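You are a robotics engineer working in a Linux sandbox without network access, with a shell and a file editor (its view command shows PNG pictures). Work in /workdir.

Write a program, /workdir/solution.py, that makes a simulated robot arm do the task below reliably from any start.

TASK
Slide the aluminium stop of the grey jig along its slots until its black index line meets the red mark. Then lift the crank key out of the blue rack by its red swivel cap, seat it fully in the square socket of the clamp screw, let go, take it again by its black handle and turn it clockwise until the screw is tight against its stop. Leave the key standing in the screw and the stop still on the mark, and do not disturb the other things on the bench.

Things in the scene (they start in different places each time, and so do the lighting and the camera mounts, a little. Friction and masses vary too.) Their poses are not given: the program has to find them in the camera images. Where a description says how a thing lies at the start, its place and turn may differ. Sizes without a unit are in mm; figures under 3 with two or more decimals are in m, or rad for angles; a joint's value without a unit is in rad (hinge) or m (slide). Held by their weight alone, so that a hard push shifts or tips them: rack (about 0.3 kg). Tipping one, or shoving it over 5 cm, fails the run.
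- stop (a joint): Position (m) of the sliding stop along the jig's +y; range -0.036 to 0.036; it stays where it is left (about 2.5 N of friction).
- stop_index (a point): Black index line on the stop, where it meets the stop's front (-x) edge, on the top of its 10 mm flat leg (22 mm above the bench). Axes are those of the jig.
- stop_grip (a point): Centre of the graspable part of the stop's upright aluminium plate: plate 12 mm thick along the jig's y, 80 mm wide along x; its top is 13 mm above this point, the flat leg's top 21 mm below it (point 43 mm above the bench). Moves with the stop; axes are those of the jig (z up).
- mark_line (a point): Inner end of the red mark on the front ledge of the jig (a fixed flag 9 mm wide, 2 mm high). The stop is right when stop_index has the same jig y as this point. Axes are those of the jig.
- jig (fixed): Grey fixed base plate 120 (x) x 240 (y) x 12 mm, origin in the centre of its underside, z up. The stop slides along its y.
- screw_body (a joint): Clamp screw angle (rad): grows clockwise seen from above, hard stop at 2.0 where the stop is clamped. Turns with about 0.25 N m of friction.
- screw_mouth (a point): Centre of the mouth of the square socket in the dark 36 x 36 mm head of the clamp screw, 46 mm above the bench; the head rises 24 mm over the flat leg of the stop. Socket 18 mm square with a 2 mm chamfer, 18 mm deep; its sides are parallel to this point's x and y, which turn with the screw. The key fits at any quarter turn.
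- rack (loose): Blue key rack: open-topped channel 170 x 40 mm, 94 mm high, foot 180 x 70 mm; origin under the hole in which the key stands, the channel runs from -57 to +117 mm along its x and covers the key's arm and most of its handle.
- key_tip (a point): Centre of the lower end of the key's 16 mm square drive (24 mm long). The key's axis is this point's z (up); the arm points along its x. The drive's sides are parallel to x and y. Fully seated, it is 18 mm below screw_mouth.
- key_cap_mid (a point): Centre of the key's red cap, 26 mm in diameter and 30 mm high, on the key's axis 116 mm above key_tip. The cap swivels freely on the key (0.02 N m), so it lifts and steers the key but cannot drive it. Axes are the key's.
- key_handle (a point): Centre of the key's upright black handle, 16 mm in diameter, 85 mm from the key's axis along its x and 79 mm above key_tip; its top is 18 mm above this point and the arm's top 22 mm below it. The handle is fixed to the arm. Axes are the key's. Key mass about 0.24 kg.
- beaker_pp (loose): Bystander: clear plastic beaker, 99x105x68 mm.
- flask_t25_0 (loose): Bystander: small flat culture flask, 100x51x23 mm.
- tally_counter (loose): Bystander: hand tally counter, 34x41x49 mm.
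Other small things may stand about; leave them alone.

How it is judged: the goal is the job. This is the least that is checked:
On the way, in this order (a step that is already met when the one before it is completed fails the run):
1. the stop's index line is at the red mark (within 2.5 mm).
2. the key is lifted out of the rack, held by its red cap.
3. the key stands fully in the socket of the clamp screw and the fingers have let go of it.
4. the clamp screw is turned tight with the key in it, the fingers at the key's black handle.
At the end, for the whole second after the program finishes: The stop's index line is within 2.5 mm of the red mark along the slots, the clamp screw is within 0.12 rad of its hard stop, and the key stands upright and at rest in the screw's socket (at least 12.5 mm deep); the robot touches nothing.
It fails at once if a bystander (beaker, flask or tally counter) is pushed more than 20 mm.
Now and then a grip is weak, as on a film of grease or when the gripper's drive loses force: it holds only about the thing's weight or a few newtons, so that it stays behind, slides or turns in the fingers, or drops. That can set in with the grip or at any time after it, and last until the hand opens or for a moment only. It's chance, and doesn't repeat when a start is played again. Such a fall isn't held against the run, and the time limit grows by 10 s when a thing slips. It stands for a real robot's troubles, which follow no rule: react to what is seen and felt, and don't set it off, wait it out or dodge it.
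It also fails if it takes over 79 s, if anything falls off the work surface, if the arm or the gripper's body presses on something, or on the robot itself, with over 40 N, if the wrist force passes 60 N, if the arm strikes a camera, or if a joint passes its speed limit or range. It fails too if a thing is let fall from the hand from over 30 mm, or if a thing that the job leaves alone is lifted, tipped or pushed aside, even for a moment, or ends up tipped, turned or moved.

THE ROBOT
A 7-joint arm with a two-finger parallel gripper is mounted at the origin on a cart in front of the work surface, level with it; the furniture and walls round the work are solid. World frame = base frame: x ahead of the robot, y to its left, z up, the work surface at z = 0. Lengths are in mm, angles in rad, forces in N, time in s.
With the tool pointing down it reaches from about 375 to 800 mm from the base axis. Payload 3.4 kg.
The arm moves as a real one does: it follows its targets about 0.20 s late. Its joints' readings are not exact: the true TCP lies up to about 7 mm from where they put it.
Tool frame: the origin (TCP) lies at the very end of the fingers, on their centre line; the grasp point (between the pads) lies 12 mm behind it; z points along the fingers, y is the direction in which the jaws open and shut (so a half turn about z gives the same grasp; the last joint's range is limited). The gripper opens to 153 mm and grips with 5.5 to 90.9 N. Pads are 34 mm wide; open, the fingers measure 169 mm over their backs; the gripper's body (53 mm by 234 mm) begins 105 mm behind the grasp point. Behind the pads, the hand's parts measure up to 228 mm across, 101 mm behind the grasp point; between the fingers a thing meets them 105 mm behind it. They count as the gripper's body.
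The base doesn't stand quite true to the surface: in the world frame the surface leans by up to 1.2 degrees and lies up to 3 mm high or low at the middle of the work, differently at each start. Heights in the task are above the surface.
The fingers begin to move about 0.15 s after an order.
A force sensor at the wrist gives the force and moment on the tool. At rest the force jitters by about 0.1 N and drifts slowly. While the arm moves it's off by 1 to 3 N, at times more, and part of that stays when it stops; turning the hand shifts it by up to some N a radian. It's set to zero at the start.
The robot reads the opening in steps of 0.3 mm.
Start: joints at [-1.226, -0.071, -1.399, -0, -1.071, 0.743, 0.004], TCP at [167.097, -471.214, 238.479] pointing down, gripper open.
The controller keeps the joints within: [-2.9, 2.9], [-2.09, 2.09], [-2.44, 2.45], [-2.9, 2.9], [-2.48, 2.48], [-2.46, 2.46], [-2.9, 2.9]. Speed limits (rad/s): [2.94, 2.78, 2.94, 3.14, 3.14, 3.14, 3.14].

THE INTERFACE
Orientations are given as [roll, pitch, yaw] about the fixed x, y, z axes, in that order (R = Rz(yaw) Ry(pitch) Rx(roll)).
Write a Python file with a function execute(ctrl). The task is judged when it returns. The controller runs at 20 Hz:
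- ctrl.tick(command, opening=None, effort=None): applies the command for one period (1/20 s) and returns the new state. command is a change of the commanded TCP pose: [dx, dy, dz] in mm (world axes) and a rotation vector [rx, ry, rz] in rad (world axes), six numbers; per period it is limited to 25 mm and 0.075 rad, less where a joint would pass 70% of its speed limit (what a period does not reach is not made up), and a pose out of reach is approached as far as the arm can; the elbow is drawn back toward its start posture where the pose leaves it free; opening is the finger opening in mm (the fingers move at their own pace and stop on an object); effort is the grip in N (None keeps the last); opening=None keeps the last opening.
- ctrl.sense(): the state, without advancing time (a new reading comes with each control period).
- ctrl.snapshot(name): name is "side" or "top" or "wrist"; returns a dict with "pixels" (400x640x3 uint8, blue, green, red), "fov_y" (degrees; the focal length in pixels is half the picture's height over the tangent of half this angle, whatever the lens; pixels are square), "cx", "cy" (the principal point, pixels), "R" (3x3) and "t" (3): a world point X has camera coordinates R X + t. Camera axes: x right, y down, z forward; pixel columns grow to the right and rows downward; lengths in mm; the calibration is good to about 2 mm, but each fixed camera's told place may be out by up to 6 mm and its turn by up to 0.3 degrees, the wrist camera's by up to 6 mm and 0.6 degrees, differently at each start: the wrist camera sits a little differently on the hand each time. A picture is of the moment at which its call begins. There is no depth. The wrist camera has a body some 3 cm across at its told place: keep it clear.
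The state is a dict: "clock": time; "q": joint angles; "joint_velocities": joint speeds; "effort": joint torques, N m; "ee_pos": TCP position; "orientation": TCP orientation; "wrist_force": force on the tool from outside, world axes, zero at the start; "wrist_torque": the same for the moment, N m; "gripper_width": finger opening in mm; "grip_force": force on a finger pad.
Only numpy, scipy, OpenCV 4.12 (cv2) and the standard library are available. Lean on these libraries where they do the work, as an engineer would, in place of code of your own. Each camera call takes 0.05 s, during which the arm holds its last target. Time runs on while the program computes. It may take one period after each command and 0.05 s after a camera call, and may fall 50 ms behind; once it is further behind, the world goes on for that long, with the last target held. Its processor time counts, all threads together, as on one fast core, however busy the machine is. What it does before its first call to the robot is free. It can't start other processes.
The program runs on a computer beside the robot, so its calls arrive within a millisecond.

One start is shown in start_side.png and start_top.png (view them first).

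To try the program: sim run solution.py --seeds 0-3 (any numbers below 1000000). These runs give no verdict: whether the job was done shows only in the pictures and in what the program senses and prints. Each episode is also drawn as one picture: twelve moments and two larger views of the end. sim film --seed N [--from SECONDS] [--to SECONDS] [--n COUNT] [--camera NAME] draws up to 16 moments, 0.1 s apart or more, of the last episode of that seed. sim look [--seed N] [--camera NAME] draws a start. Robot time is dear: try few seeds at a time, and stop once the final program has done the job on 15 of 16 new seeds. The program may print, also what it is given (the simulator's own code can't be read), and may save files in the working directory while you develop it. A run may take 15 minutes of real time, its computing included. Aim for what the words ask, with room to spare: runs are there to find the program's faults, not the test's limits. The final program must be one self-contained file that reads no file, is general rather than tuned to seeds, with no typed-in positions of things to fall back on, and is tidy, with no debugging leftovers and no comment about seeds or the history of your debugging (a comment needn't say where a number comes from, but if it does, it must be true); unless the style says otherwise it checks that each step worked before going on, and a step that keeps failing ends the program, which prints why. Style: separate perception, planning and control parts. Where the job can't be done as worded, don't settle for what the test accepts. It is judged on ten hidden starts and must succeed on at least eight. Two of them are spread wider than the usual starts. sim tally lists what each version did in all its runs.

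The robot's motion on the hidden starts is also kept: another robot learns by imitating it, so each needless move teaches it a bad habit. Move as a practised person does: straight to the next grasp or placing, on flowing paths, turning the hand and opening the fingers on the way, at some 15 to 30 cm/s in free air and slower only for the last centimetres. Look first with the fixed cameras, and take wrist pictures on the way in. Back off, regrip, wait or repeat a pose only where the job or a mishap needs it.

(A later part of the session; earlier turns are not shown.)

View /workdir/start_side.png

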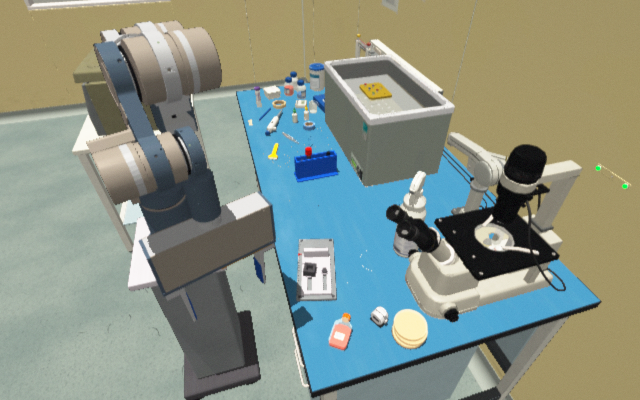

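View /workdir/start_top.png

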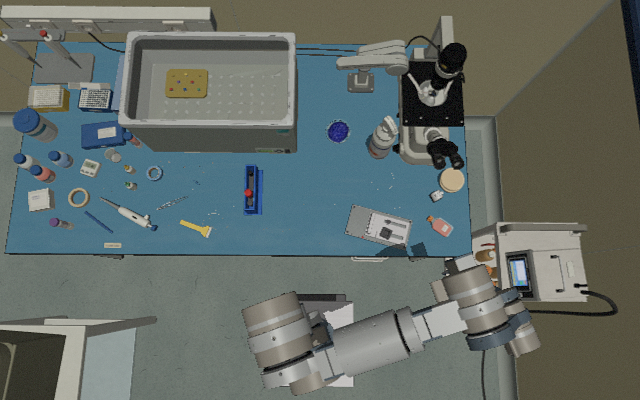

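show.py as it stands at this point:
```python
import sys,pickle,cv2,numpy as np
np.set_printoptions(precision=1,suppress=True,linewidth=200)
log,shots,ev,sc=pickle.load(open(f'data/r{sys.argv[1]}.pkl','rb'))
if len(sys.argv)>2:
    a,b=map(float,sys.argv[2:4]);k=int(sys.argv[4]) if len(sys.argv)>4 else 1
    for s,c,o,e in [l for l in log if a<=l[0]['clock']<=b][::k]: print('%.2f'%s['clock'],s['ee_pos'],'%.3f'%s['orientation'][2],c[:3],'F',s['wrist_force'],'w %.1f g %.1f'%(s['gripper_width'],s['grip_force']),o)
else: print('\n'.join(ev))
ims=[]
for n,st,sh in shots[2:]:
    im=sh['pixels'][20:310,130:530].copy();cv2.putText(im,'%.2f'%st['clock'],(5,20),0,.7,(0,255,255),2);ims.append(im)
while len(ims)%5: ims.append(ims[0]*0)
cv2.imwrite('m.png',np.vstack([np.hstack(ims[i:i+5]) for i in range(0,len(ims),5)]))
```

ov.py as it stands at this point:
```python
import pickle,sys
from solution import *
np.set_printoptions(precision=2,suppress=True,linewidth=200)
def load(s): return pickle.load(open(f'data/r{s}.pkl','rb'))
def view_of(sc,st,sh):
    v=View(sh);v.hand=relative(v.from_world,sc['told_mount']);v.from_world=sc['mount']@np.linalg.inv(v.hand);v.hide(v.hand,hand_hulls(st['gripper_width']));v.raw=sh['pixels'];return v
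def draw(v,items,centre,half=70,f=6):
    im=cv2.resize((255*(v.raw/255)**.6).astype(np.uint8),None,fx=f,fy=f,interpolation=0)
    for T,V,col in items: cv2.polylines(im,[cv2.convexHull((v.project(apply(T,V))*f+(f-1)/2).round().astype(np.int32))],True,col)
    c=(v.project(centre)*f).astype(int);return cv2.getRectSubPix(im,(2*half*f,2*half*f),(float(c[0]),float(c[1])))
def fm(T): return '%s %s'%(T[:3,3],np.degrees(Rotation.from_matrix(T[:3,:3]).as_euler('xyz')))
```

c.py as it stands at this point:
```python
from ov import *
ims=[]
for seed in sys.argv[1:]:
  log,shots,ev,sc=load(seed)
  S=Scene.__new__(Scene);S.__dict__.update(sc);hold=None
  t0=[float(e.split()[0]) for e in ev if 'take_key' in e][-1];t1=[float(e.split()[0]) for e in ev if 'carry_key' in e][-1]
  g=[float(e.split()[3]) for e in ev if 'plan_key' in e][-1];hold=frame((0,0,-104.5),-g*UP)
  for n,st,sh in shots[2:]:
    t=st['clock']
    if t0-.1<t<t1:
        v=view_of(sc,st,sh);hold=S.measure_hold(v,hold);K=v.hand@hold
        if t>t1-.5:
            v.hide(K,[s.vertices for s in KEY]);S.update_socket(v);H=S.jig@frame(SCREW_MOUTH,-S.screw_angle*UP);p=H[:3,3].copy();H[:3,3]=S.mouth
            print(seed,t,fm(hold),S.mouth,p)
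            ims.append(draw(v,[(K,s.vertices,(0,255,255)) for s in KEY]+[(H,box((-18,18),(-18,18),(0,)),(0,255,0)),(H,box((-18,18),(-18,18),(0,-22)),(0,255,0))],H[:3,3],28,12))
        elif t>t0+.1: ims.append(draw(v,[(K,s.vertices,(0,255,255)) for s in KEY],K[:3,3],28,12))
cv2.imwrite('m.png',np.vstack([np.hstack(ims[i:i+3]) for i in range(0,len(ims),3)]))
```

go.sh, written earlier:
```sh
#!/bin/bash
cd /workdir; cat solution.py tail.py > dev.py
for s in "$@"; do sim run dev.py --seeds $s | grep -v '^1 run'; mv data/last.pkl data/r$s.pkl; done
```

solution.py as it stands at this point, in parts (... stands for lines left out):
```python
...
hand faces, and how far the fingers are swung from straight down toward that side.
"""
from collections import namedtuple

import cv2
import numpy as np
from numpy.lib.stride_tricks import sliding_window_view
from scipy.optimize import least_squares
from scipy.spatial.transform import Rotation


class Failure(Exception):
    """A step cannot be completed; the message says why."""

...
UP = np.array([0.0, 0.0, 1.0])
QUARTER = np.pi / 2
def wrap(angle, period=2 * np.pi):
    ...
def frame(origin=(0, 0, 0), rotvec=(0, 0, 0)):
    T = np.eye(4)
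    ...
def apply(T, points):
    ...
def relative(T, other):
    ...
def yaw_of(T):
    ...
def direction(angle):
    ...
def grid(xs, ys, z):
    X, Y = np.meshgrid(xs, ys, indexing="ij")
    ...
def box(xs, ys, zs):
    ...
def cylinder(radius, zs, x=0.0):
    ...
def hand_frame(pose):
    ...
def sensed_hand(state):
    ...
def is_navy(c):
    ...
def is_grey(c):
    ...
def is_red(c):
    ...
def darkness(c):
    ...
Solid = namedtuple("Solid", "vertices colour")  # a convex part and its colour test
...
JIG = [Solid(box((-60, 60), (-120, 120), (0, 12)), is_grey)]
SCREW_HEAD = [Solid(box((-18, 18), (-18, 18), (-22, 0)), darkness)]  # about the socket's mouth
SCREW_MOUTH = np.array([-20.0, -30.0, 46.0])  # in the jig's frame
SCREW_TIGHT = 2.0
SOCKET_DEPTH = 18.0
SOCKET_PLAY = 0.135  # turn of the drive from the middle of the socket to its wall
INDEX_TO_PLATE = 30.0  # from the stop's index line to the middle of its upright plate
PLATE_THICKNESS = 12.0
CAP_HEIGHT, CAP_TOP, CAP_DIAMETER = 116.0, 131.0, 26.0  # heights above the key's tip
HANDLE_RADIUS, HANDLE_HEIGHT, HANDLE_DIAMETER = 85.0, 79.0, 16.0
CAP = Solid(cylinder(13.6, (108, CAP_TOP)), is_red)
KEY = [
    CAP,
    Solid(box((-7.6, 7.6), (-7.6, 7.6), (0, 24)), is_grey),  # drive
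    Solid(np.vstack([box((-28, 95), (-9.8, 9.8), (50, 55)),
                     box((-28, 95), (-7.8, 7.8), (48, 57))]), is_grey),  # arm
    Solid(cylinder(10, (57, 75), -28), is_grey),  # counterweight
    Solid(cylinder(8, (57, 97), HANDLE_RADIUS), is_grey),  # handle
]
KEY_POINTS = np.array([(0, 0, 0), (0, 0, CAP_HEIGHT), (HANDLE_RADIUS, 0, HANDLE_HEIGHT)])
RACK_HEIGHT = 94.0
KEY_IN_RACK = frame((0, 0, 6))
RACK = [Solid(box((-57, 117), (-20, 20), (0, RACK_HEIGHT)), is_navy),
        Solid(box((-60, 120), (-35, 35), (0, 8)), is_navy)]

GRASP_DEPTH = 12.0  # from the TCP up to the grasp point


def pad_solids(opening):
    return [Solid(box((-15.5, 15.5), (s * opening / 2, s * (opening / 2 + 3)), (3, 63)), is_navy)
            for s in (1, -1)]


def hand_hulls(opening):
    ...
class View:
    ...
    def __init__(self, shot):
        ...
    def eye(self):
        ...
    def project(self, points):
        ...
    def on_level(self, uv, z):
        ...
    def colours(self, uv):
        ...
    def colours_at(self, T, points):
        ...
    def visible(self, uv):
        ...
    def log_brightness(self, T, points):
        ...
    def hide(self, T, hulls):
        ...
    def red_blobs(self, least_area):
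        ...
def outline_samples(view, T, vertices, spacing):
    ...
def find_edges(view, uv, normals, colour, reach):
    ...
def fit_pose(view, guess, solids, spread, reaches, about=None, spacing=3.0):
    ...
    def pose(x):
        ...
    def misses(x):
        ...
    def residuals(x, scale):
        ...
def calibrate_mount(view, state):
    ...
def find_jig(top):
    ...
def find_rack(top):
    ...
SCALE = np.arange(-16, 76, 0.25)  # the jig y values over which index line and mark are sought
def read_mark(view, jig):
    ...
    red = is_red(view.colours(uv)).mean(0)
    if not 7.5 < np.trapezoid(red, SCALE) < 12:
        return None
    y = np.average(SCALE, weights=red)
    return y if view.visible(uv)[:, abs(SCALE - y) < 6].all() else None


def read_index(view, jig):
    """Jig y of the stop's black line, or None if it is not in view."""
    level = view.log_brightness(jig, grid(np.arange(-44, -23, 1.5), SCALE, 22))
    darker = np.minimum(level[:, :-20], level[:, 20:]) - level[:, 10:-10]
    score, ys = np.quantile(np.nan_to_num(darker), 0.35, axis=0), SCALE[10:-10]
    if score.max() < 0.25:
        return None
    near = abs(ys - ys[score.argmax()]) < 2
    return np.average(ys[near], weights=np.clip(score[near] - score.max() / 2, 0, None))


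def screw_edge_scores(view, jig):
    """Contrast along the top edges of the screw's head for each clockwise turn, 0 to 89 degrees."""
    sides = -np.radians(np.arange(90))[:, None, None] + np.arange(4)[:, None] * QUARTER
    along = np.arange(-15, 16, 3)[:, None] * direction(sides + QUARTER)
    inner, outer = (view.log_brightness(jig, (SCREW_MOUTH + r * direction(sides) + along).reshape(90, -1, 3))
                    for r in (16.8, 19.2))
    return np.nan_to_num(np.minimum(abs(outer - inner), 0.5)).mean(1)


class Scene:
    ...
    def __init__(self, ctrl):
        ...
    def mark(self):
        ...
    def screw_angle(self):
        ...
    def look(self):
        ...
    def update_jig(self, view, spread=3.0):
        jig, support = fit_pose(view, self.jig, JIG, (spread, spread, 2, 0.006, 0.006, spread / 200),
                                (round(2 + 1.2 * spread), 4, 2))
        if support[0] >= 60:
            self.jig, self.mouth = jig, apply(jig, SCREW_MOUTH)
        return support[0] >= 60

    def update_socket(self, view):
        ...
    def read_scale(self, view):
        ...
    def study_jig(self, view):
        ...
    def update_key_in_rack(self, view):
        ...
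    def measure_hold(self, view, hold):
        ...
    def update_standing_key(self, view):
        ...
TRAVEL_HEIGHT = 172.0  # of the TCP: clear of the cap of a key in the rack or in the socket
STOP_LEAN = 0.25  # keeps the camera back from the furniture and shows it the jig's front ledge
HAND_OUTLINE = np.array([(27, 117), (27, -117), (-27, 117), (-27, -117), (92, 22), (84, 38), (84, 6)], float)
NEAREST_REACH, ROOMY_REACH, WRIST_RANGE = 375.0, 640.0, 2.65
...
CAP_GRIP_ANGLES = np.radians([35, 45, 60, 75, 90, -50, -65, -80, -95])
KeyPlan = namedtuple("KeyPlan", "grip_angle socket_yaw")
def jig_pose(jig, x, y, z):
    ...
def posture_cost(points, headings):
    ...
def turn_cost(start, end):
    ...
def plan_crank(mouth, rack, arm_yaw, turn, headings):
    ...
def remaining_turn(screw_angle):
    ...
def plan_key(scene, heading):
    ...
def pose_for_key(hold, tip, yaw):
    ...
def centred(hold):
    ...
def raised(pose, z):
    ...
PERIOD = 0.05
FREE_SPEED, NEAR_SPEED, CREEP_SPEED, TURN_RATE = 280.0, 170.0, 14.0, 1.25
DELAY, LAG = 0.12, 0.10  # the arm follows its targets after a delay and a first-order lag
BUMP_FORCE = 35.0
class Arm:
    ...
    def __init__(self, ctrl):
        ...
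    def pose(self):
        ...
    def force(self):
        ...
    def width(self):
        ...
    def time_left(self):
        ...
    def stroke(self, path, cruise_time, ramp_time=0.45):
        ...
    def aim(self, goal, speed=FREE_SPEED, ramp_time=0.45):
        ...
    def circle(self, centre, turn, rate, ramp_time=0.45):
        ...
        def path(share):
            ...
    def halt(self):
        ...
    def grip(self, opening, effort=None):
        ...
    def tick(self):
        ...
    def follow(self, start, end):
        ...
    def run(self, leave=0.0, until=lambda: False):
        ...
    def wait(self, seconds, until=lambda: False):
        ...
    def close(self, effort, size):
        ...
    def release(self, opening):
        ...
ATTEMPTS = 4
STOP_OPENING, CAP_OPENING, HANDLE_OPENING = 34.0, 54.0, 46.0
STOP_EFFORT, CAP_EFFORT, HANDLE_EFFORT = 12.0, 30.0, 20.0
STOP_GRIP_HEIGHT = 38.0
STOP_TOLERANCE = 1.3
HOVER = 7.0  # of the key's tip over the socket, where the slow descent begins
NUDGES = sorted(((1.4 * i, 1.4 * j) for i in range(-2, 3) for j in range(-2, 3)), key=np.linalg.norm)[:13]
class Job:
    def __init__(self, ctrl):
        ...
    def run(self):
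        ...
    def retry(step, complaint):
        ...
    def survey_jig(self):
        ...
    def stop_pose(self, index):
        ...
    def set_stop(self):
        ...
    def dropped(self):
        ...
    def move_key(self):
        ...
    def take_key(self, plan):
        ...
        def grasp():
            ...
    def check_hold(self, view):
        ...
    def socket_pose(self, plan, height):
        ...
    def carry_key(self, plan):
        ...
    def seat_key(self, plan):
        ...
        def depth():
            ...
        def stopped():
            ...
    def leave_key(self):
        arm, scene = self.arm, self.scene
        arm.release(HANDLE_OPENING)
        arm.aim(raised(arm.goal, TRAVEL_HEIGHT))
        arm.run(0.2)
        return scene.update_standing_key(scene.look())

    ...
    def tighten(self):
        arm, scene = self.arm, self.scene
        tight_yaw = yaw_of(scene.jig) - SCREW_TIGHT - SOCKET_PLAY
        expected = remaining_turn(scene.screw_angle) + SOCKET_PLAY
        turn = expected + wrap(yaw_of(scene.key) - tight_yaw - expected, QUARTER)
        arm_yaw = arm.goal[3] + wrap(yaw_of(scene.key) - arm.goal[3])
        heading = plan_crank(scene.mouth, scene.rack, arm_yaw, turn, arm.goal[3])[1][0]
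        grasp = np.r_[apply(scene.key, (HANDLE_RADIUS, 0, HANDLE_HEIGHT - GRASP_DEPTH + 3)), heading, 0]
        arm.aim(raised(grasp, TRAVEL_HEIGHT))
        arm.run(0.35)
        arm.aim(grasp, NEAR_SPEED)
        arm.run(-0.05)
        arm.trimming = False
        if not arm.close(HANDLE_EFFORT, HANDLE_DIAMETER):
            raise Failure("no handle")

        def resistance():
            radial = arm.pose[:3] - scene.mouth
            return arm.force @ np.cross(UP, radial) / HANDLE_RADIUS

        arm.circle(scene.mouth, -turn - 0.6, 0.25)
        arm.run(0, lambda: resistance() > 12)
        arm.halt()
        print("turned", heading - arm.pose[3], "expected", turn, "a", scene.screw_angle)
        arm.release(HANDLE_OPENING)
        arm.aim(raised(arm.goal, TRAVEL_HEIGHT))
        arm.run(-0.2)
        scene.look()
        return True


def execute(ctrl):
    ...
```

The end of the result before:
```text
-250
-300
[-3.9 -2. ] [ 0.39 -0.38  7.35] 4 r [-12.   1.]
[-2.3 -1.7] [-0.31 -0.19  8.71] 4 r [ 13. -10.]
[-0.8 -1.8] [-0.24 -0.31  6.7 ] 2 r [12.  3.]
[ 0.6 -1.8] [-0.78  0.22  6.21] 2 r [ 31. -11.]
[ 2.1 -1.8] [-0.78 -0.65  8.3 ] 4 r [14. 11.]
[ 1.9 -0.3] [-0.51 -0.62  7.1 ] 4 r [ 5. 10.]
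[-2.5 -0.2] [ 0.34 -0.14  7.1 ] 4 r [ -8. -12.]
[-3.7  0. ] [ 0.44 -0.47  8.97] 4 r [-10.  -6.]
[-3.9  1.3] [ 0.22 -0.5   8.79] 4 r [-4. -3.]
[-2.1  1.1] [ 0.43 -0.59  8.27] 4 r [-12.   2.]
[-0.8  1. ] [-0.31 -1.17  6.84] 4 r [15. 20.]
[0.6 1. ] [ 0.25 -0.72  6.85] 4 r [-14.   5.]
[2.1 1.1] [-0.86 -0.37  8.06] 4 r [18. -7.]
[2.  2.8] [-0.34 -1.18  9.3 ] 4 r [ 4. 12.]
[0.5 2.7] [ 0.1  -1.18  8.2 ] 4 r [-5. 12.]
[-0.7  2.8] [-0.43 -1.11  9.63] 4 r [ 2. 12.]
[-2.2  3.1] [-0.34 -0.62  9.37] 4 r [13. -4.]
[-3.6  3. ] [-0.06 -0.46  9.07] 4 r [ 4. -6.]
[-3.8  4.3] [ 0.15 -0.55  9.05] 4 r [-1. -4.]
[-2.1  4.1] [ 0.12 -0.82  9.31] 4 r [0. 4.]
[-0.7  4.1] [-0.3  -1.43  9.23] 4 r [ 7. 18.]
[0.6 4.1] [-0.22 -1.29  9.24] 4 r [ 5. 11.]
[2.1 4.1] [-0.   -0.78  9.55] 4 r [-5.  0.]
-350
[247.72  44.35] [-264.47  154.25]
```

```bash
cd /workdir; python3 - <<'E'
s=open('solution.py').read()
a=s.index("        arm.circle(scene.mouth, -turn - 0.6");b=s.index("        arm.release(HANDLE_OPENING)\n        arm.aim(raised(arm.goal, TRAVEL_HEIGHT))\n        arm.run(-0.2)")
s=s[:a]+'''        def slipped():
            return abs(arm.width - HANDLE_DIAMETER) > 4

        arm.circle(scene.mouth, -max(turn - 0.08, 0), 1.15)
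        if not arm.run(0.3, lambda: resistance() > 15 or slipped()):
            level = resistance()
            arm.circle(scene.mouth, -0.55, 0.3, 0.3)
            arm.run(0, lambda: resistance() > level + 8 or slipped())
        arm.halt()
        print("turned", heading - arm.pose[3], "expected", turn, "a", scene.screw_angle, resistance(), arm.width)
'''+s[b:]
open('solution.py','w').write(s)
E
./go.sh 2 3 4 5 6 7
```

```text
seed 2: ran (25.08 s, 0.08 s of it while the program computed)
  peaks (forces smoothed over 0.04 s; joint_speed as a share of its limit): {'wrist_N': 16.85, 'joint_speed': 0.52}
  printed:
    nudge (0.0, 0.0) 20.044925744510998 [-0.89  0.17  4.78]
    turned 2.0957932316709087 expected 1.9138151675697466 a 0.21934129173427827 11.592374285160414 15.552
seed 2 drawn, picture: /workdir/pics/film_25_2.png
seed 3: ran (6.58 s, 0.08 s of it while the program computed)
  peaks (forces smoothed over 0.04 s; joint_speed as a share of its limit): {'wrist_N': 3.53, 'joint_speed': 0.17}
  printed:
    Stopped: the index line cannot be seen after the slide
seed 3 drawn, picture: /workdir/pics/film_26_3.png
seed 4: ran (22.74 s, 0.09 s of it while the program computed)
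  peaks (forces smoothed over 0.04 s; joint_speed as a share of its limit): {'wrist_N': 11.18, 'joint_speed': 0.53}
  printed:
    nudge (0.0, 0.0) 18.59591530335436 [ 0.35 -0.2   3.53]
    turned 2.237761348986332 expected 2.0400955061131434 a 0.10393847842097821 8.927473798079445 15.552
seed 4 drawn, picture: /workdir/pics/film_27_4.png
seed 5: ran (6.69 s, 0.09 s of it while the program computed)
  peaks (forces smoothed over 0.04 s; joint_speed as a share of its limit): {'wrist_N': 4.25, 'joint_speed': 0.19}
  printed:
    Stopped: the index line cannot be seen after the slide
seed 5 drawn, picture: /workdir/pics/film_28_5.png
seed 6: ran (15.39 s, 0.09 s of it while the program computed)
  peaks (forces smoothed over 0.04 s; joint_speed as a share of its limit): {'wrist_N': 24.17, 'joint_speed': 0.28}
  printed:
    Stopped: the stop does not come to rest on the mark
seed 6 drawn, picture: /workdir/pics/film_29_6.png
seed 7: ran (21.79 s, 0.09 s of it while the program computed)
  peaks (forces smoothed over 0.04 s; joint_speed as a share of its limit): {'wrist_N': 14.62, 'joint_speed': 0.44}
  printed:
    nudge (0.0, 0.0) 17.845341067573216 [-0.43 -0.27  7.27]
    turned 1.950202501804444 expected 1.7660973491268486 a 0.37683934244685 10.23623507101994 15.552
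seed 7 drawn, picture: /workdir/pics/film_30_7.png
```

```bash
cd /workdir; for s in 3 5 6; do python3 show.py $s; cp m.png m$s.png; done; python3 -c "
import cv2,numpy as np
cv2.imwrite('m.png',np.vstack([cv2.imread(f'm{s}.png')[:870] for s in (3,5,6)]))"; python3 show.py 6 3 8 2; python3 show.py 3 2.5 6 3;  python3 -c "
import cv2,numpy as np
cv2.imwrite('m.png',np.vstack([cv2.imread(f'm{s}.png')[:870] for s in (3,5,6)]))"
```

View /workdir/m.png

```text
0.18 fit_pose -> [ 548.5 -254.8   -0.9] [0. 0. 3.] [121]
0.18 fit_pose -> [534.8 100.9  -0.4] [  0.1  -0.  -15.4] [41 69]
0.18 fit_pose -> [ 167.6 -471.   239.8] [  0.1   0.2 -70.3] [ 87 103]
1.48 fit_pose -> [ 544.7 -246.4   -9.2] [0.8 0.9 2.7] [165]
1.48 read_mark -> 41.45
1.48 read_index -> 6.63
1.83 fit_pose -> [ 543.9 -247.5  -10.2] [0.7 1.4 2.8] [165]
1.83 read_mark -> 41.57
1.83 read_index -> 6.58
1.83 survey_jig -> None
2.33 fit_pose -> [ 542.6 -248.7   -9.5] [0.5 0.7 2.7] [163]
2.33 read_mark -> 41.63
2.33 read_index -> 40.92
2.83 fit_pose -> [ 542.6 -249.5   -9.4] [0.4 0.2 2.7] [184]
2.83 read_mark -> 41.50
2.83 read_index -> None
4.68 fit_pose -> [ 541.8 -249.9   -8.9] [ 0.3 -0.2  2.7] [121]
4.68 read_mark -> None
4.68 read_index -> None
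5.03 fit_pose -> [ 541.7 -250.2  -10.5] [ 0.1 -0.4  2.8] [124]
5.03 read_mark -> 41.69
5.03 read_index -> None
5.28 fit_pose -> [ 541.7 -250.1  -10.6] [ 0.1 -0.5  2.7] [123]
5.28 read_mark -> 41.45
5.28 read_index -> None
0.19 fit_pose -> [ 561.3 -246.5   -1.1] [ 0.   0.1 -7.8] [120]
0.19 fit_pose -> [498.2 257.7  -0.2] [  0.2  -0.1 -21.2] [26 70]
0.19 fit_pose -> [ 167.4 -475.2  234.5] [ -0.2   0.1 -70.6] [76 92]
1.59 fit_pose -> [ 559.8 -245.6  -10.1] [ 0.8  1.  -7.7] [156]
1.59 read_mark -> 49.82
1.59 read_index -> 3.65
1.94 fit_pose -> [ 559.8 -246.9  -11.7] [ 0.9  1.7 -7.6] [165]
1.94 read_mark -> 50.05
1.94 read_index -> 3.68
1.94 survey_jig -> None
2.44 fit_pose -> [ 559.1 -247.9  -11.8] [ 0.7  1.6 -7.6] [164]
2.44 read_mark -> None
2.44 read_index -> 38.05
2.94 fit_pose -> [ 559.  -248.4  -11.3] [ 0.6  1.2 -7.5] [179]
2.94 read_mark -> 50.11
2.94 read_index -> 36.75
4.79 fit_pose -> [ 558.4 -249.   -11. ] [ 0.5  1.2 -7.5] [117]
4.79 read_mark -> None
4.79 read_index -> None
5.14 fit_pose -> [ 558.1 -248.8  -12.3] [ 0.5  1.1 -7.5] [99]
5.14 read_mark -> None
5.14 read_index -> None
5.39 fit_pose -> [ 558.1 -248.8  -12.7] [ 0.5  0.9 -7.5] [98]
5.39 read_mark -> 50.09
5.39 read_index -> None
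0.19 fit_pose -> [624.3 128.   -0.9] [-0.   0.1 -4.5] [116]
0.19 fit_pose -> [550.1 -59.3  -0.3] [ 0.  -0.  -7.7] [20 76]
0.19 fit_pose -> [ 165.7 -471.1  241.7] [ -0.    0.2 -70.2] [ 87 108]
2.74 fit_pose -> [619.4 126.5  -7.3] [ 0.9  1.6 -4.1] [162]
2.74 read_mark -> 30.51
2.74 read_index -> 0.34
3.09 fit_pose -> [619.3 125.1  -7.1] [ 0.7  2.3 -4.2] [167]
3.09 read_mark -> 30.25
3.09 read_index -> -0.36
3.09 survey_jig -> None
3.59 fit_pose -> [618.5 124.1  -5.4] [-0.1  2.2 -4.4] [167]
3.59 read_mark -> 30.14
3.59 read_index -> 34.20
4.09 fit_pose -> [618.3 124.   -4.1] [-0.7  2.3 -4.5] [188]
4.09 read_mark -> 30.07
4.09 read_index -> 33.04
5.89 fit_pose -> [617.  123.2   3.1] [-1.   1.8 -4.5] [128]
5.89 read_mark -> None
5.89 read_index -> None
6.24 fit_pose -> [616.9 123.5   1.7] [-1.7  1.7 -4.7] [103]
6.24 read_mark -> None
6.24 read_index -> 36.39
6.24 set_stop -> False
6.54 fit_pose -> [617.  123.7   1.2] [-2.2  1.6 -4.7] [113]
6.54 read_mark -> None
6.54 read_index -> 27.69
7.04 fit_pose -> [617.1 123.5   0.9] [-2.6  1.7 -4.8] [130]
7.04 read_mark -> None
7.04 read_index -> None
8.84 fit_pose -> [617.1 123.7   1.9] [-2.6  1.7 -4.7] [132]
8.84 read_mark -> None
8.84 read_index -> 34.92
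8.84 set_stop -> False
9.14 fit_pose -> [617.1 123.7   0.7] [-3.1  1.6 -4.7] [124]
9.14 read_mark -> None
9.14 read_index -> 26.71
9.64 fit_pose -> [617.2 123.7   0.4] [-3.6  1.7 -4.9] [136]
9.64 read_mark -> None
9.64 read_index -> None
11.44 fit_pose -> [617.2 123.8   0.8] [-3.4  1.7 -4.8] [132]
11.44 read_mark -> None
11.44 read_index -> 34.23
11.44 set_stop -> False
11.79 fit_pose -> [617.2 123.9   0.1] [-3.8  1.6 -4.8] [126]
11.79 read_mark -> None
11.79 read_index -> 26.24
12.29 fit_pose -> [617.4 123.9  -0.3] [-4.2  1.6 -4.9] [143]
12.29 read_mark -> None
12.29 read_index -> None
14.09 fit_pose -> [617.3 124.1   0.2] [-4.   1.7 -4.9] [132]
14.09 read_mark -> None
14.09 read_index -> 33.71
14.09 set_stop -> False
3.04 [502.2 109.7 178.6] 2.942 [ 6.4 11.  -1.1] F [-1.4  0.6 -0. ] w 34.0 g 0.0 34.0
3.19 [520.2 141.7 175.2] 2.997 [ 4.5  6.3 -1.4] F [-0.   2.2  1.1] w 34.0 g 0.0 34.0
3.29 [529.  156.9 173.2] 3.025 [ 2.9 -0.7 -3.1] F [-1.   0.2 -0.4] w 34.0 g 0.0 34.0
3.39 [537.1 166.6 170.3] 3.047 [ 3.  -3.9 -5.5] F [-0.7  1.5  0.5] w 34.0 g 0.0 34.0
3.49 [544.8 167.5 164.6] 3.059 [ 3.8 -2.3 -6.9] F [-0.7  0.9  0.2] w 34.0 g 0.0 34.0
3.64 [555.  160.3 148.7] 3.061 [ 4.1 -0.2 -7. ] F [-1.1 -0.2 -0.2] w 34.0 g 0.0 34.0
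3.74 [560.  156.8 137.2] 3.061 [ 4.2  2.3 -6.9] F [-0.8 -1.  -0.8] w 34.0 g 0.0 34.0
3.84 [567.5 157.6 126.4] 3.062 [ 4.4  5.6 -6.8] F [-0.8 -1.3 -0.1] w 34.0 g 0.0 34.0
3.94 [575.2 162.5 113.4] 3.061 [ 4.4  5.6 -6.8] F [-0.1  0.3 -1. ] w 34.0 g 0.0 34.0
4.04 [583.5 170.8  99.7] 3.061 [ 4.2  2.3 -6.9] F [-0.8 -0.7 -0.4] w 34.0 g 0.0 34.0
4.19 [594.9 183.1  80.3] 3.063 [ 4.1 -0.1 -6.9] F [ 0.3  1.6 -0.1] w 34.0 g 0.0 34.0
4.29 [601.6 186.8  69.9] 3.064 [ 3.7 -0.4 -6.3] F [-0.8  0.8  0.9] w 34.0 g 0.0 34.0
4.39 [608.8 188.3  58.3] 3.063 [ 2.4 -0.3 -4.1] F [-0.6  1.  -0.1] w 34.0 g 0.0 34.0
4.49 [615.  187.8  46.5] 3.063 [ 0.9 -0.1 -1.5] F [ 0.1 -0.5 -0.8] w 34.0 g 0.0 34.0
4.59 [619.5 186.8  37.9] 3.062 [ 0.1 -0.  -0.1] F [-0.9 -0.8 -0.4] w 34.0 g 0.0 34.0
4.69 [622.3 186.5  34.4] 3.062 [0. 0. 0.] F [-0.8 -0.3 -0.2] w 34.0 g 0.0 0
4.79 [624.  186.9  34.2] 3.062 [0. 0. 0.] F [-0.6 -0.3  0.1] w 34.0 g 0.0 0
4.89 [624.8 187.3  34.6] 3.062 [0. 0. 0.] F [-0.6  0.2 -0.1] w 20.2 g 0.0 0
4.99 [625.  187.3  34.5] 3.063 [0. 0. 0.] F [-0.9 -0.1 -0.1] w 3.5 g 0.0 0
5.09 [625.  187.3  34.1] 3.063 [0. 0. 0.] F [-1.  -0.2 -0.1] w 0.6 g 0.0 34.0
5.19 [625.  187.3  33.7] 3.063 [0. 0. 0.] F [-0.9 -0.1 -0.3] w 5.2 g 0.0 34.0
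5.29 [625.1 187.4  33.5] 3.063 [-0.  -0.   0.2] F [-0.9 -0.  -0.1] w 24.5 g 0.0 34.0
5.39 [624.9 187.3  33.5] 3.063 [-0. -0.  3.] F [-1.  -0.1 -0.1] w 32.8 g 0.0 34.0
5.49 [624.5 186.9  34.2] 3.063 [0.  0.  8.3] F [-0.2 -0.4 -0.1] w 34.0 g 0.0 54.0
5.59 [623.1 185.9  39.8] 3.064 [ 0.   0.  12.7] F [-0.3 -0.3 -1. ] w 34.0 g 0.0 54.0
5.69 [622.9 186.5  55.1] 3.063 [ 0.   0.  13.9] F [-1.6  2.8 -2.4] w 47.2 g 1.0 54.0
5.79 [624.3 186.5  79.6] 3.063 [ 0.   0.  13.6] F [-1.8 -0.7 -0. ] w 53.3 g 0.0 54.0
5.94 [627.6 187.7 121.9] 3.062 [ 0.   0.  10.8] F [-1.2  1.2  2. ] w 53.9 g 0.0 54.0
6.04 [628.5 188.1 142.5] 3.062 [0.  0.  5.6] F [-0.1 -0.1  1. ] w 53.9 g 0.0 54.0
6.14 [626.3 187.4 155.6] 3.062 [0.  0.  1.2] F [-0.7  0.3  0.6] w 53.9 g 0.0 54.0
6.29 [625.6 187.2 167.8] 3.062 [ 0.   0.1 -0.2] F [-0.5 -0.   1.1] w 54.1 g 0.0 34.0
6.39 [624.9 187.  169.8] 3.062 [-0.   0.9 -1.9] F [-0.9  0.1  0.1] w 54.1 g 0.0 34.0
6.49 [624.4 186.9 169.6] 3.062 [ 0.1  1.3 -5.1] F [-0.8 -0.2  0.1] w 40.6 g 0.0 34.0
6.64 [624.2 189.7 164.2] 3.061 [-0.1  0.2 -7.7] F [-1.5 -0.4  0. ] w 34.3 g 0.0 34.0
6.74 [624.9 191.6 156.3] 3.062 [-0.2 -1.6 -8.5] F [-0.1  0.9  0.6] w 34.0 g 0.0 34.0
6.84 [624.8 191.8 143.1] 3.063 [-0.2 -1.7 -8.5] F [0.2 0.3 1.6] w 34.0 g 0.0 34.0
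6.94 [623.4 189.8 126.2] 3.063 [-0.2 -0.8 -8.4] F [-0.5  1.2  1.4] w 34.0 g 0.0 34.0
7.09 [622.  185.1 100.8] 3.062 [-0.1 -0.2 -8.4] F [-1.1 -0.  -0.3] w 34.0 g 0.0 34.0
7.19 [621.8 183.6  88.1] 3.061 [-0.1 -0.2 -8.3] F [-0.5 -0.5 -0.5] w 34.0 g 0.0 34.0
7.29 [623.9 183.9  76.5] 3.060 [-0.  -0.2 -6.7] F [-0.3  0.1  1.6] w 34.0 g 0.0 34.0
7.39 [623.8 183.5  61.8] 3.059 [-0.  -0.1 -3.4] F [-0.5  0.9  0.9] w 34.0 g 0.0 34.0
7.49 [622.  182.6  47.7] 3.059 [-0.  -0.  -0.8] F [-0.1 -0.9 -1.3] w 34.0 g 0.0 34.0
7.59 [621.2 182.   39.3] 3.059 [0. 0. 0.] F [-1.6 -0.6 -0.6] w 34.0 g 0.0 34.0
7.69 [622.2 182.3  37.2] 3.058 [0. 0. 0.] F [-0.5  0.3 -0.2] w 34.0 g 0.0 0
7.79 [623.4 182.7  37.5] 3.058 [0. 0. 0.] F [-0.5 -0.1  0.1] w 29.1 g 0.0 0
7.89 [623.7 182.8  37.6] 3.058 [0. 0. 0.] F [-0.9  0.2  0.2] w 10.1 g 0.0 0
7.99 [623.7 182.8  37.5] 3.058 [0. 0. 0.] F [-0.8  0.1  0.1] w 1.2 g 0.0 34.0
2.53 [ 483.3 -215.2  131.1] -3.093 [ 3.6  4.5 -7.1] F [-0.8 -0.8  0.6] w 34.0 g 0.0 34.0
2.68 [ 494.9 -209.   112.9] -3.094 [ 3.5  6.  -7. ] F [ 0.1 -1.1 -1.1] w 34.0 g 0.0 34.0
2.88 [ 508.  -187.7   84.5] -3.090 [ 4.   1.2 -7.1] F [ 0.   0.  -1.4] w 34.0 g 0.0 34.0
3.03 [ 517.4 -180.8   68.6] -3.090 [ 3.7  0.1 -6.5] F [-0.8 -0.2 -0.5] w 34.0 g 0.0 34.0
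3.18 [ 528.  -180.    50.2] -3.093 [ 1.6 -0.  -2.8] F [-0.7  0.1 -0.9] w 34.0 g 0.0 34.0
3.33 [ 534.3 -179.1   34.4] -3.095 [ 0.1  0.  -0.1] F [ 0.3 -0.9 -1.2] w 34.0 g 0.0 34.0
3.48 [ 537.8 -179.2   30.1] -3.095 [0. 0. 0.] F [-0.   0.  -0.3] w 34.0 g 0.0 0
3.63 [ 539.5 -179.6   30.6] -3.094 [0. 0. 0.] F [-0.3 -0.3 -0.6] w 20.2 g 0.0 0
3.78 [ 539.8 -179.6   30.5] -3.094 [0. 0. 0.] F [-0.6 -0.2 -0.4] w 1.2 g 0.0 34.0
3.93 [ 539.8 -179.4   30. ] -3.094 [0. 0. 0.] F [-0.4  0.1 -0.4] w 5.2 g 0.0 34.0
4.08 [ 539.8 -179.4   29.8] -3.094 [-0.   0.   1.1] F [-0.6  0.1 -0.4] w 30.8 g 0.0 34.0
4.23 [ 539.2 -179.1   30.1] -3.095 [0.  0.  7.8] F [ 0.2 -0.1 -1.1] w 34.0 g 0.0 54.0
4.38 [ 536.8 -177.9   40.9] -3.095 [ 0.   0.  12.7] F [-1.1 -0.6 -2.1] w 38.9 g 0.0 54.0
4.53 [ 539.1 -178.8   72.6] -3.094 [ 0.  0. 13.] F [-0.9  0.8 -2. ] w 53.3 g 0.0 54.0
4.73 [ 542.3 -180.4  125.1] -3.093 [ 0.   0.  10.1] F [ 0.1  0.5 -0.2] w 53.9 g 0.0 54.0
4.88 [ 541.7 -180.1  150.8] -3.093 [0.  0.  2.8] F [-0.4  0.9 -0.3] w 53.9 g 0.0 54.0
5.08 [ 540.2 -179.4  168. ] -3.094 [0. 0. 0.] F [ 0.4 -0.7  0.3] w 53.9 g 0.0 54.0
5.23 [ 538.8 -178.8  169.9] -3.094 [ 0. -0.  0.] F [-0.3 -0.3 -0.6] w 53.9 g 0.0 54.0
```

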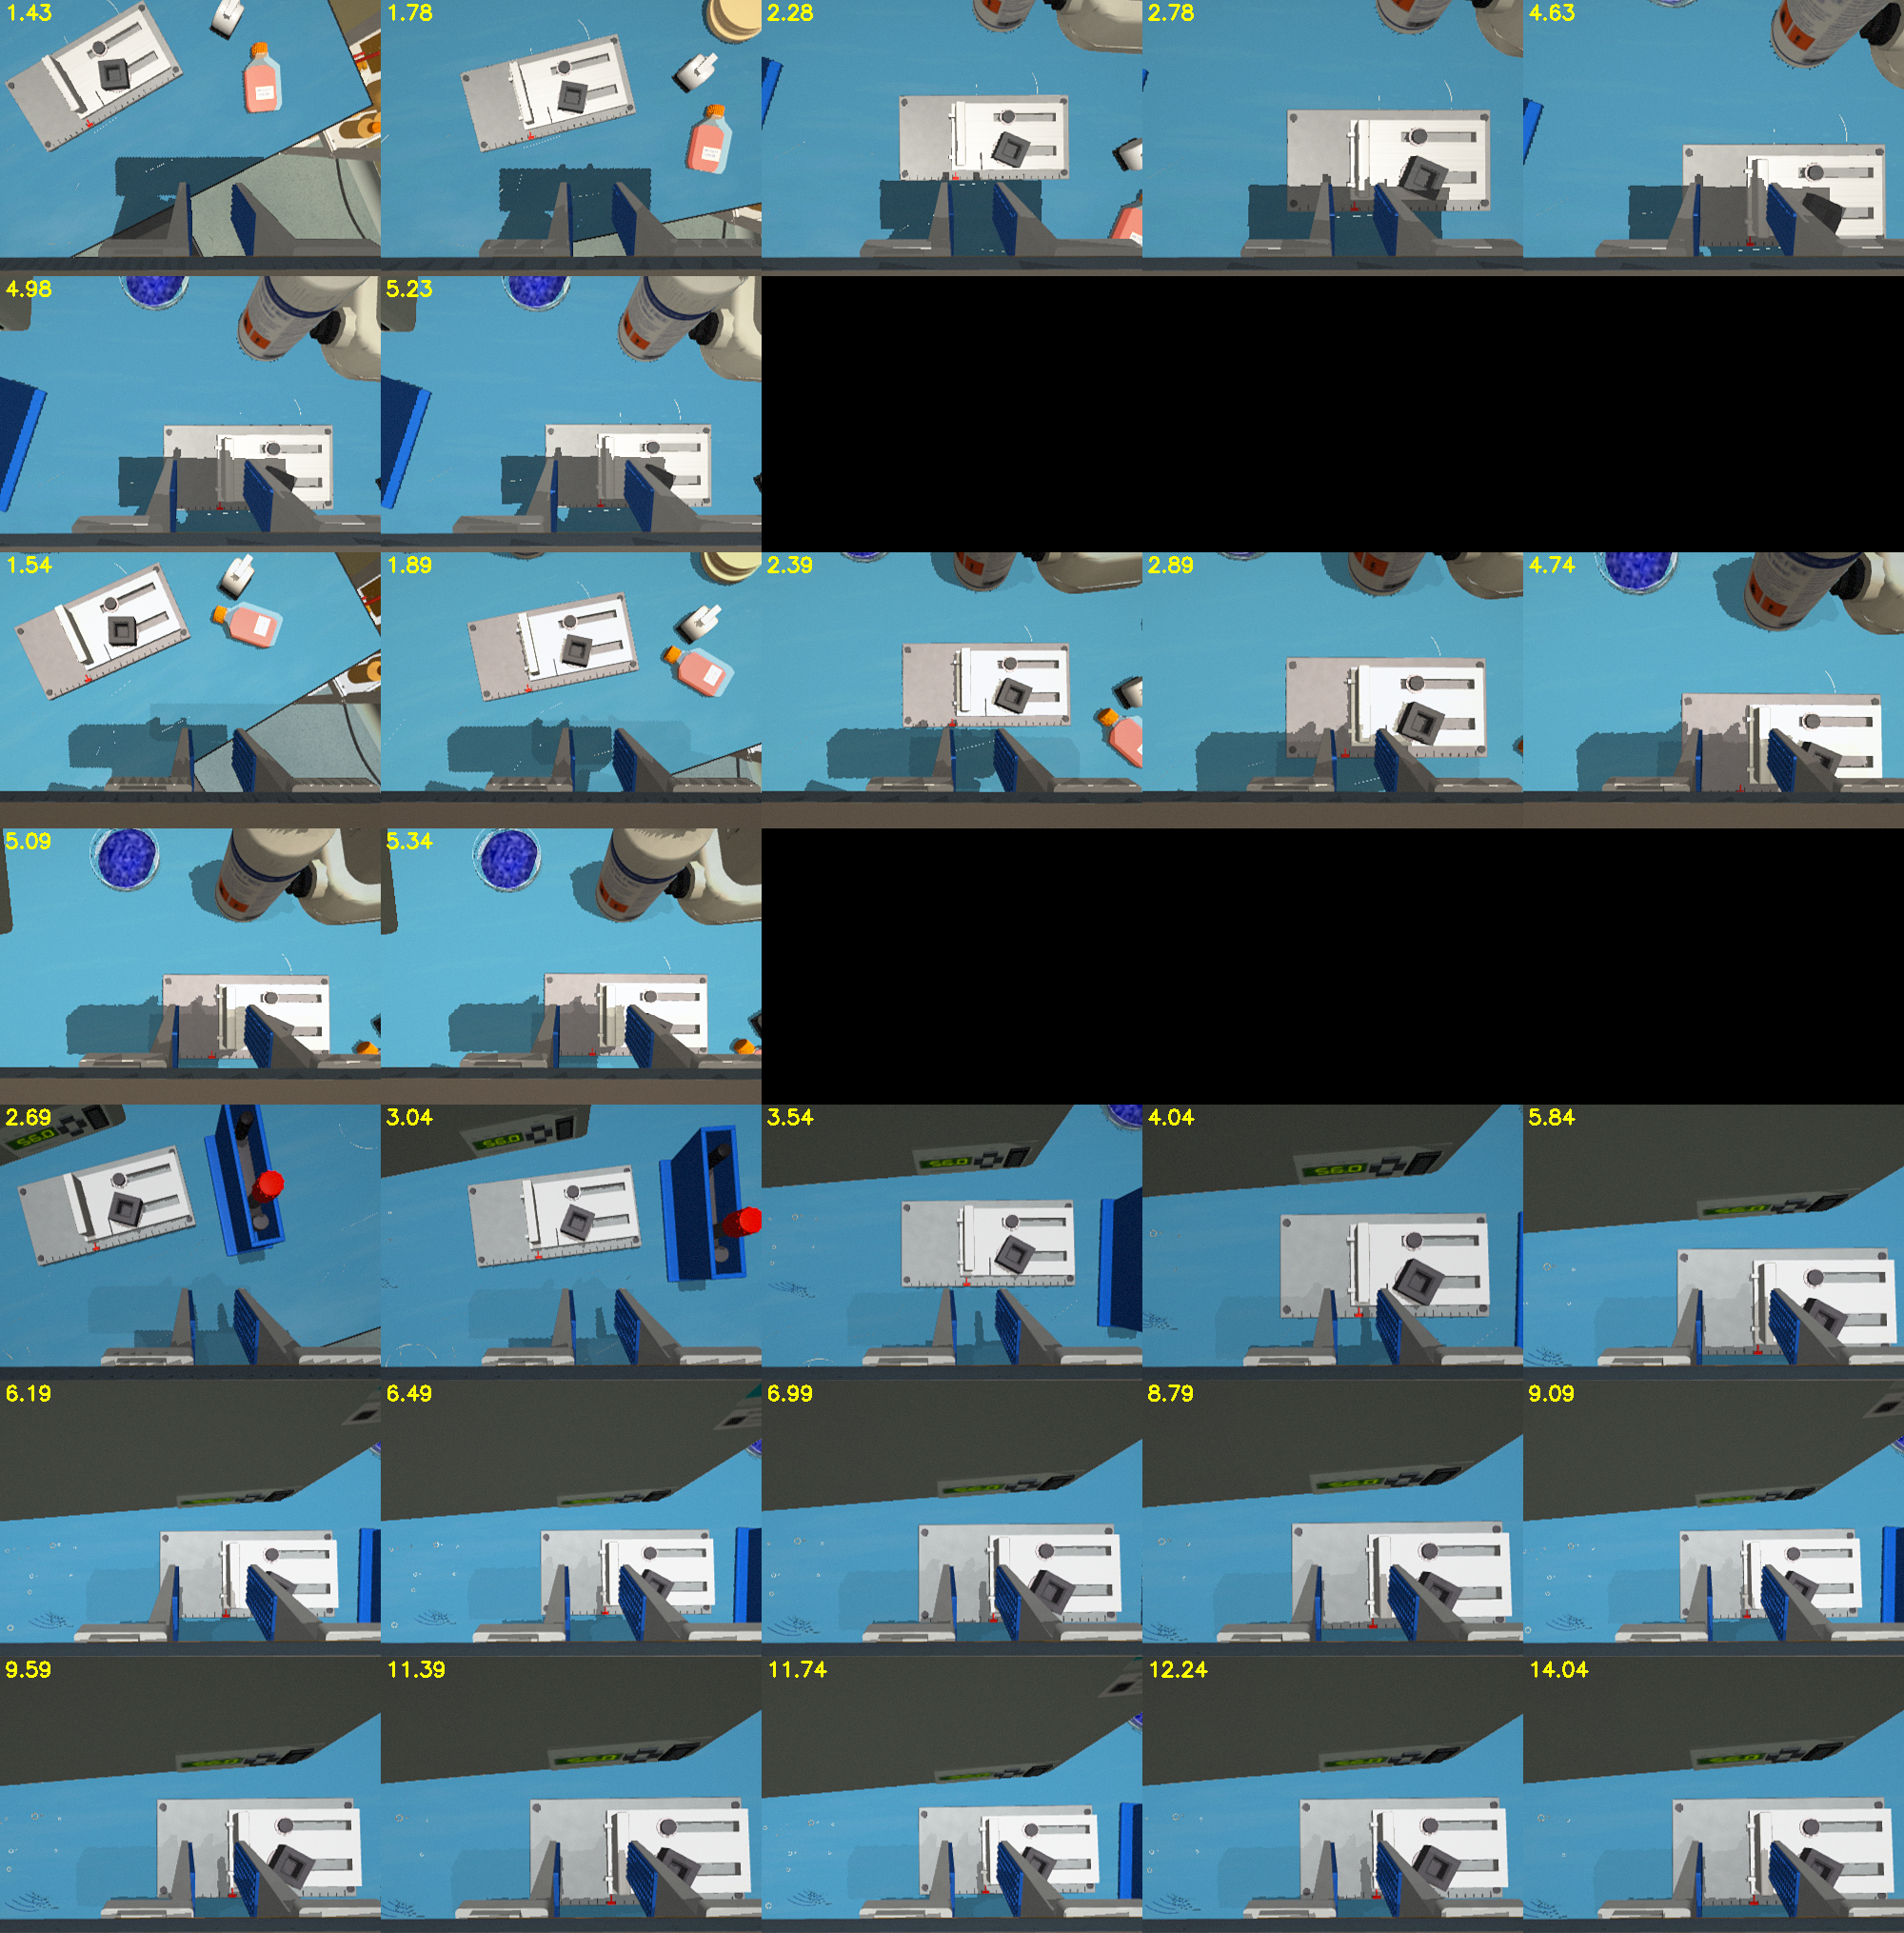

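```bash
cd /workdir; python3 - <<'E'
s=open('solution.py').read()
def rep(a,b):
    global s
    assert s.count(a)==1,(a,s.count(a)); s=s.replace(a,b)
a=s.index("def read_index");b=s.index("def screw_edge_scores")
s=s[:a]+'''def read_index(view, jig, expected=None):
    """Jig y of the stop's black line, or None if it is not in view (within 6 mm of `expected`).

    The line ends a quarter of the way across the stop, unlike the upright plate's edges and shadow.
    """
    def line_score(xs, quantile):
        level = view.log_brightness(jig, grid(xs, SCALE, 22))
        darker = np.minimum(level[:, :-20], level[:, 20:]) - level[:, 10:-10]
        return np.quantile(np.nan_to_num(darker), quantile, axis=0)

    ys, score = SCALE[10:-10], line_score(np.arange(-44, -23, 1.5), 0.35)
    score[maximum_filter1d(line_score(np.arange(-12, 36, 3), 0.5), 17) > 0.12] = 0
    if expected is not None:
        score[abs(ys - expected) > 6] = 0
    if score.max() < 0.25:
        return None
    near = abs(ys - ys[score.argmax()]) < 2
    return np.average(ys[near], weights=np.clip(score[near] - score.max() / 2, 0, None))


'''+s[b:]
rep("from scipy.optimize","from scipy.ndimage import maximum_filter1d\nfrom scipy.optimize")
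rep('''        jig, support = fit_pose(view, self.jig, JIG, (spread, spread, 2, 0.006, 0.006, spread / 200),
                                (round(2 + 1.2 * spread), 4, 2))
''','''        level = frame(self.jig[:3, 3], yaw_of(self.jig) * UP)
        solids = JIG if self.index is None else JIG + [stop_leg(self.index)]
        jig, support = fit_pose(view, level, solids, (spread, spread, spread, 0.012, 0.012, spread / 200),
                                (round(2 + 1.2 * spread), 4, 2))
''')
rep('''def pad_solids(''','''def stop_leg(index):
    """The stop's flat leg in the jig's frame; it can overhang the plate's outline."""
    return Solid(box((-46, 46), (index - 114, index + 40), (12, 22)), is_grey)


def pad_solids(''')
open('solution.py','w').write(s)
E
cat > c.py <<'E'
from ov import *
for seed in sys.argv[1:]:
  log,shots,ev,sc=load(seed)
  S=Scene.__new__(Scene);S.__dict__.update(sc);S.jig=find_jig(View(shots[0][2]));S.index=None;S.marks=[];S.screw_scores=np.zeros(90)
  print(seed)
  for n,st,sh in shots[2:8]:
        v=view_of(sc,st,sh);S.study_jig(v);print('  %.2f'%st['clock'],fm(S.jig),read_mark(v,S.jig),read_index(v,S.jig),'%.3f'%S.screw_angle)
E
python3 c.py 0 1 2 3 4 5 6 7
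```

```text
0
  2.74 [494.89 172.62  -0.94] [  0.48   0.5  -16.78] 56.05422794117647 4.9798927960961485 0.173
  3.09 [495.17 171.28  -0.07] [  0.06   0.84 -16.87] 55.89298892988929 4.499496027990551 0.176
  3.49 [495.44 170.57  -0.15] [ -0.17   0.74 -16.88] 55.516472868217065 4.082783399510311 0.179
  3.99 [495.16 170.86   0.3 ] [ -0.11   0.89 -16.81] None 4.24350009719752 0.178
  6.79 [494.47 170.48   3.28] [  1.51   0.25 -16.57] None 57.229764458391266 0.175
  8.19 [490.83 174.68  -1.42] [  1.57  -0.84 -17.15] 56.860784313725496 57.50669885658376 0.179
1
  1.74 [ 544.52 -111.79   -5.19] [ 0.49  0.5  15.31] 53.99895833333333 2.731926074874941 0.192
  2.09 [ 544.21 -113.     -5.69] [ 0.48  0.55 15.34] 53.90725806451612 2.4503844423807535 0.140
  2.14 [ 544.32 -113.13   -5.98] [ 0.43  0.64 15.36] 53.82656826568266 2.3443039936243144 0.110
  2.49 [ 545.05 -113.49   -7.78] [-0.04  1.04 15.26] 53.35818181818181 1.5779044332397316 0.108
  3.09 [ 545.08 -113.19   -7.12] [-0.12  1.57 15.25] 53.55223880597016 1.6093266858303945 0.106
  3.59 [ 544.72 -114.14   -6.01] [ 0.48  1.47 15.44] None 2.113677644176996 0.118
2
  3.03 [533.59 243.78  -3.3 ] [  1.01   0.61 -14.1 ] 47.58817829457363 7.57786949983877 0.225
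  3.38 [533.94 243.15  -2.54] [  0.19   0.9  -14.22] 46.928015564202326 6.42684064920991 0.220
  3.83 [534.02 241.66  -2.04] [  0.17   0.11 -14.29] 46.677203065134094 6.109487581866404 0.229
  4.33 [533.6  241.33  -2.65] [ -0.13   0.74 -14.25] 46.6808300395257 None 0.202
  7.03 [532.9  241.98  -0.18] [ -0.09   0.66 -14.33] None 46.14403633571505 0.210
  9.08 [531.12 245.13   2.28] [  0.71   0.42 -14.11] 46.739208633093526 47.172447449848235 0.213
3
  1.43 [ 545.27 -246.43  -10.14] [1.62 1.46 3.17] None 7.409812151307543 0.395
  1.78 [ 543.94 -247.45  -10.22] [0.43 1.46 2.66] 41.40227272727273 6.333250723241643 0.340
  2.28 [ 542.68 -248.56  -10.07] [ 0.06 -0.41  2.72] 41.32279693486589 6.009569895711024 0.412
  2.78 [ 542.62 -249.57   -9.46] [ 0.4  -0.39  2.73] 41.44736842105263 None 0.426
  4.63 [ 541.95 -249.85   -9.86] [-0.26 -0.36  2.7 ] None None 0.429
  4.98 [ 541.66 -250.11  -10.76] [-0.09 -0.38  2.75] 41.54245283018869 None 0.431
4
  2.64 [609.64  93.95  -8.46] [  0.91   2.39 -13.98] 59.99897540983606 12.324082213381711 0.267
  2.99 [608.87  92.27  -6.02] [  0.04   2.36 -14.27] 59.574218750000014 11.605247417195642 0.124
  3.49 [608.82  91.81  -5.4 ] [ -1.33   1.26 -14.62] 58.59351145038167 9.95926140589333 0.124
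  3.99 [608.3   91.84  -4.16] [ -0.8    1.12 -14.46] None None 0.113
  6.49 [607.87  91.43  -2.22] [ -0.07   0.83 -14.43] None 60.00204925650191 0.108
  8.39 [606.97  95.94  -5.06] [  0.23   0.13 -14.69] None None 0.108
5
  1.54 [ 559.97 -245.78  -10.57] [ 1.4   1.14 -7.48] 50.336879432624116 4.220789628336255 0.410
  1.89 [ 560.01 -246.88  -11.92] [ 0.63  2.37 -7.69] 49.826359832635994 3.527626740202391 0.420
  2.39 [ 559.06 -247.81  -12.06] [ 0.43  0.91 -7.61] None 3.1256989436182234 0.395
  2.89 [ 558.99 -248.35  -11.38] [ 0.44  0.69 -7.46] 49.94525547445256 None 0.421
  4.74 [ 558.26 -249.12   -9.77] [ 1.17  0.62 -7.37] None None 0.420
  5.09 [ 558.24 -248.76  -12.7 ] [ 0.34  0.43 -7.48] None None 0.422
6
  2.69 [620.02 126.4   -8.13] [ 1.53  3.12 -3.83] None 0.8076861622819506 0.455
  3.04 [619.34 125.28  -7.  ] [ 0.18  2.56 -4.38] 29.90513392857143 -0.7517519655451139 0.503
  3.54 [618.45 124.11  -5.36] [-0.46  1.71 -4.52] 29.89194139194139 -1.0651188249184285 0.528
  4.04 [618.39 124.21  -4.98] [-0.92  1.36 -4.53] 29.53690036900369 None 0.499
  5.84 [617.41 123.6   -0.19] [-2.34  0.9  -4.6 ] None None 0.502
  6.19 [617.24 123.6   -0.14] [-2.98  1.09 -4.74] None None 0.501
7
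  1.64 [ 581.2  -238.95  -10.12] [ 2.36  2.68 -9.  ] None 9.853551234353677 0.349
  1.99 [ 579.52 -239.9    -9.03] [ 0.7   1.78 -9.65] 38.05190677966101 8.35219440519456 0.396
  2.44 [ 578.68 -240.99   -9.15] [ 0.43  0.61 -9.66] 38.212825278810406 7.988213228149211 0.376
  2.94 [ 578.54 -240.99   -7.73] [ 0.7   0.43 -9.57] 38.23255813953488 None 0.390
  5.39 [ 578.13 -241.7    -8.27] [ 0.26  0.28 -9.56] None 39.150846271422424 0.394
  7.29 [ 578.13 -241.7    -8.27] [ 0.26  0.28 -9.56] None None 0.394
```

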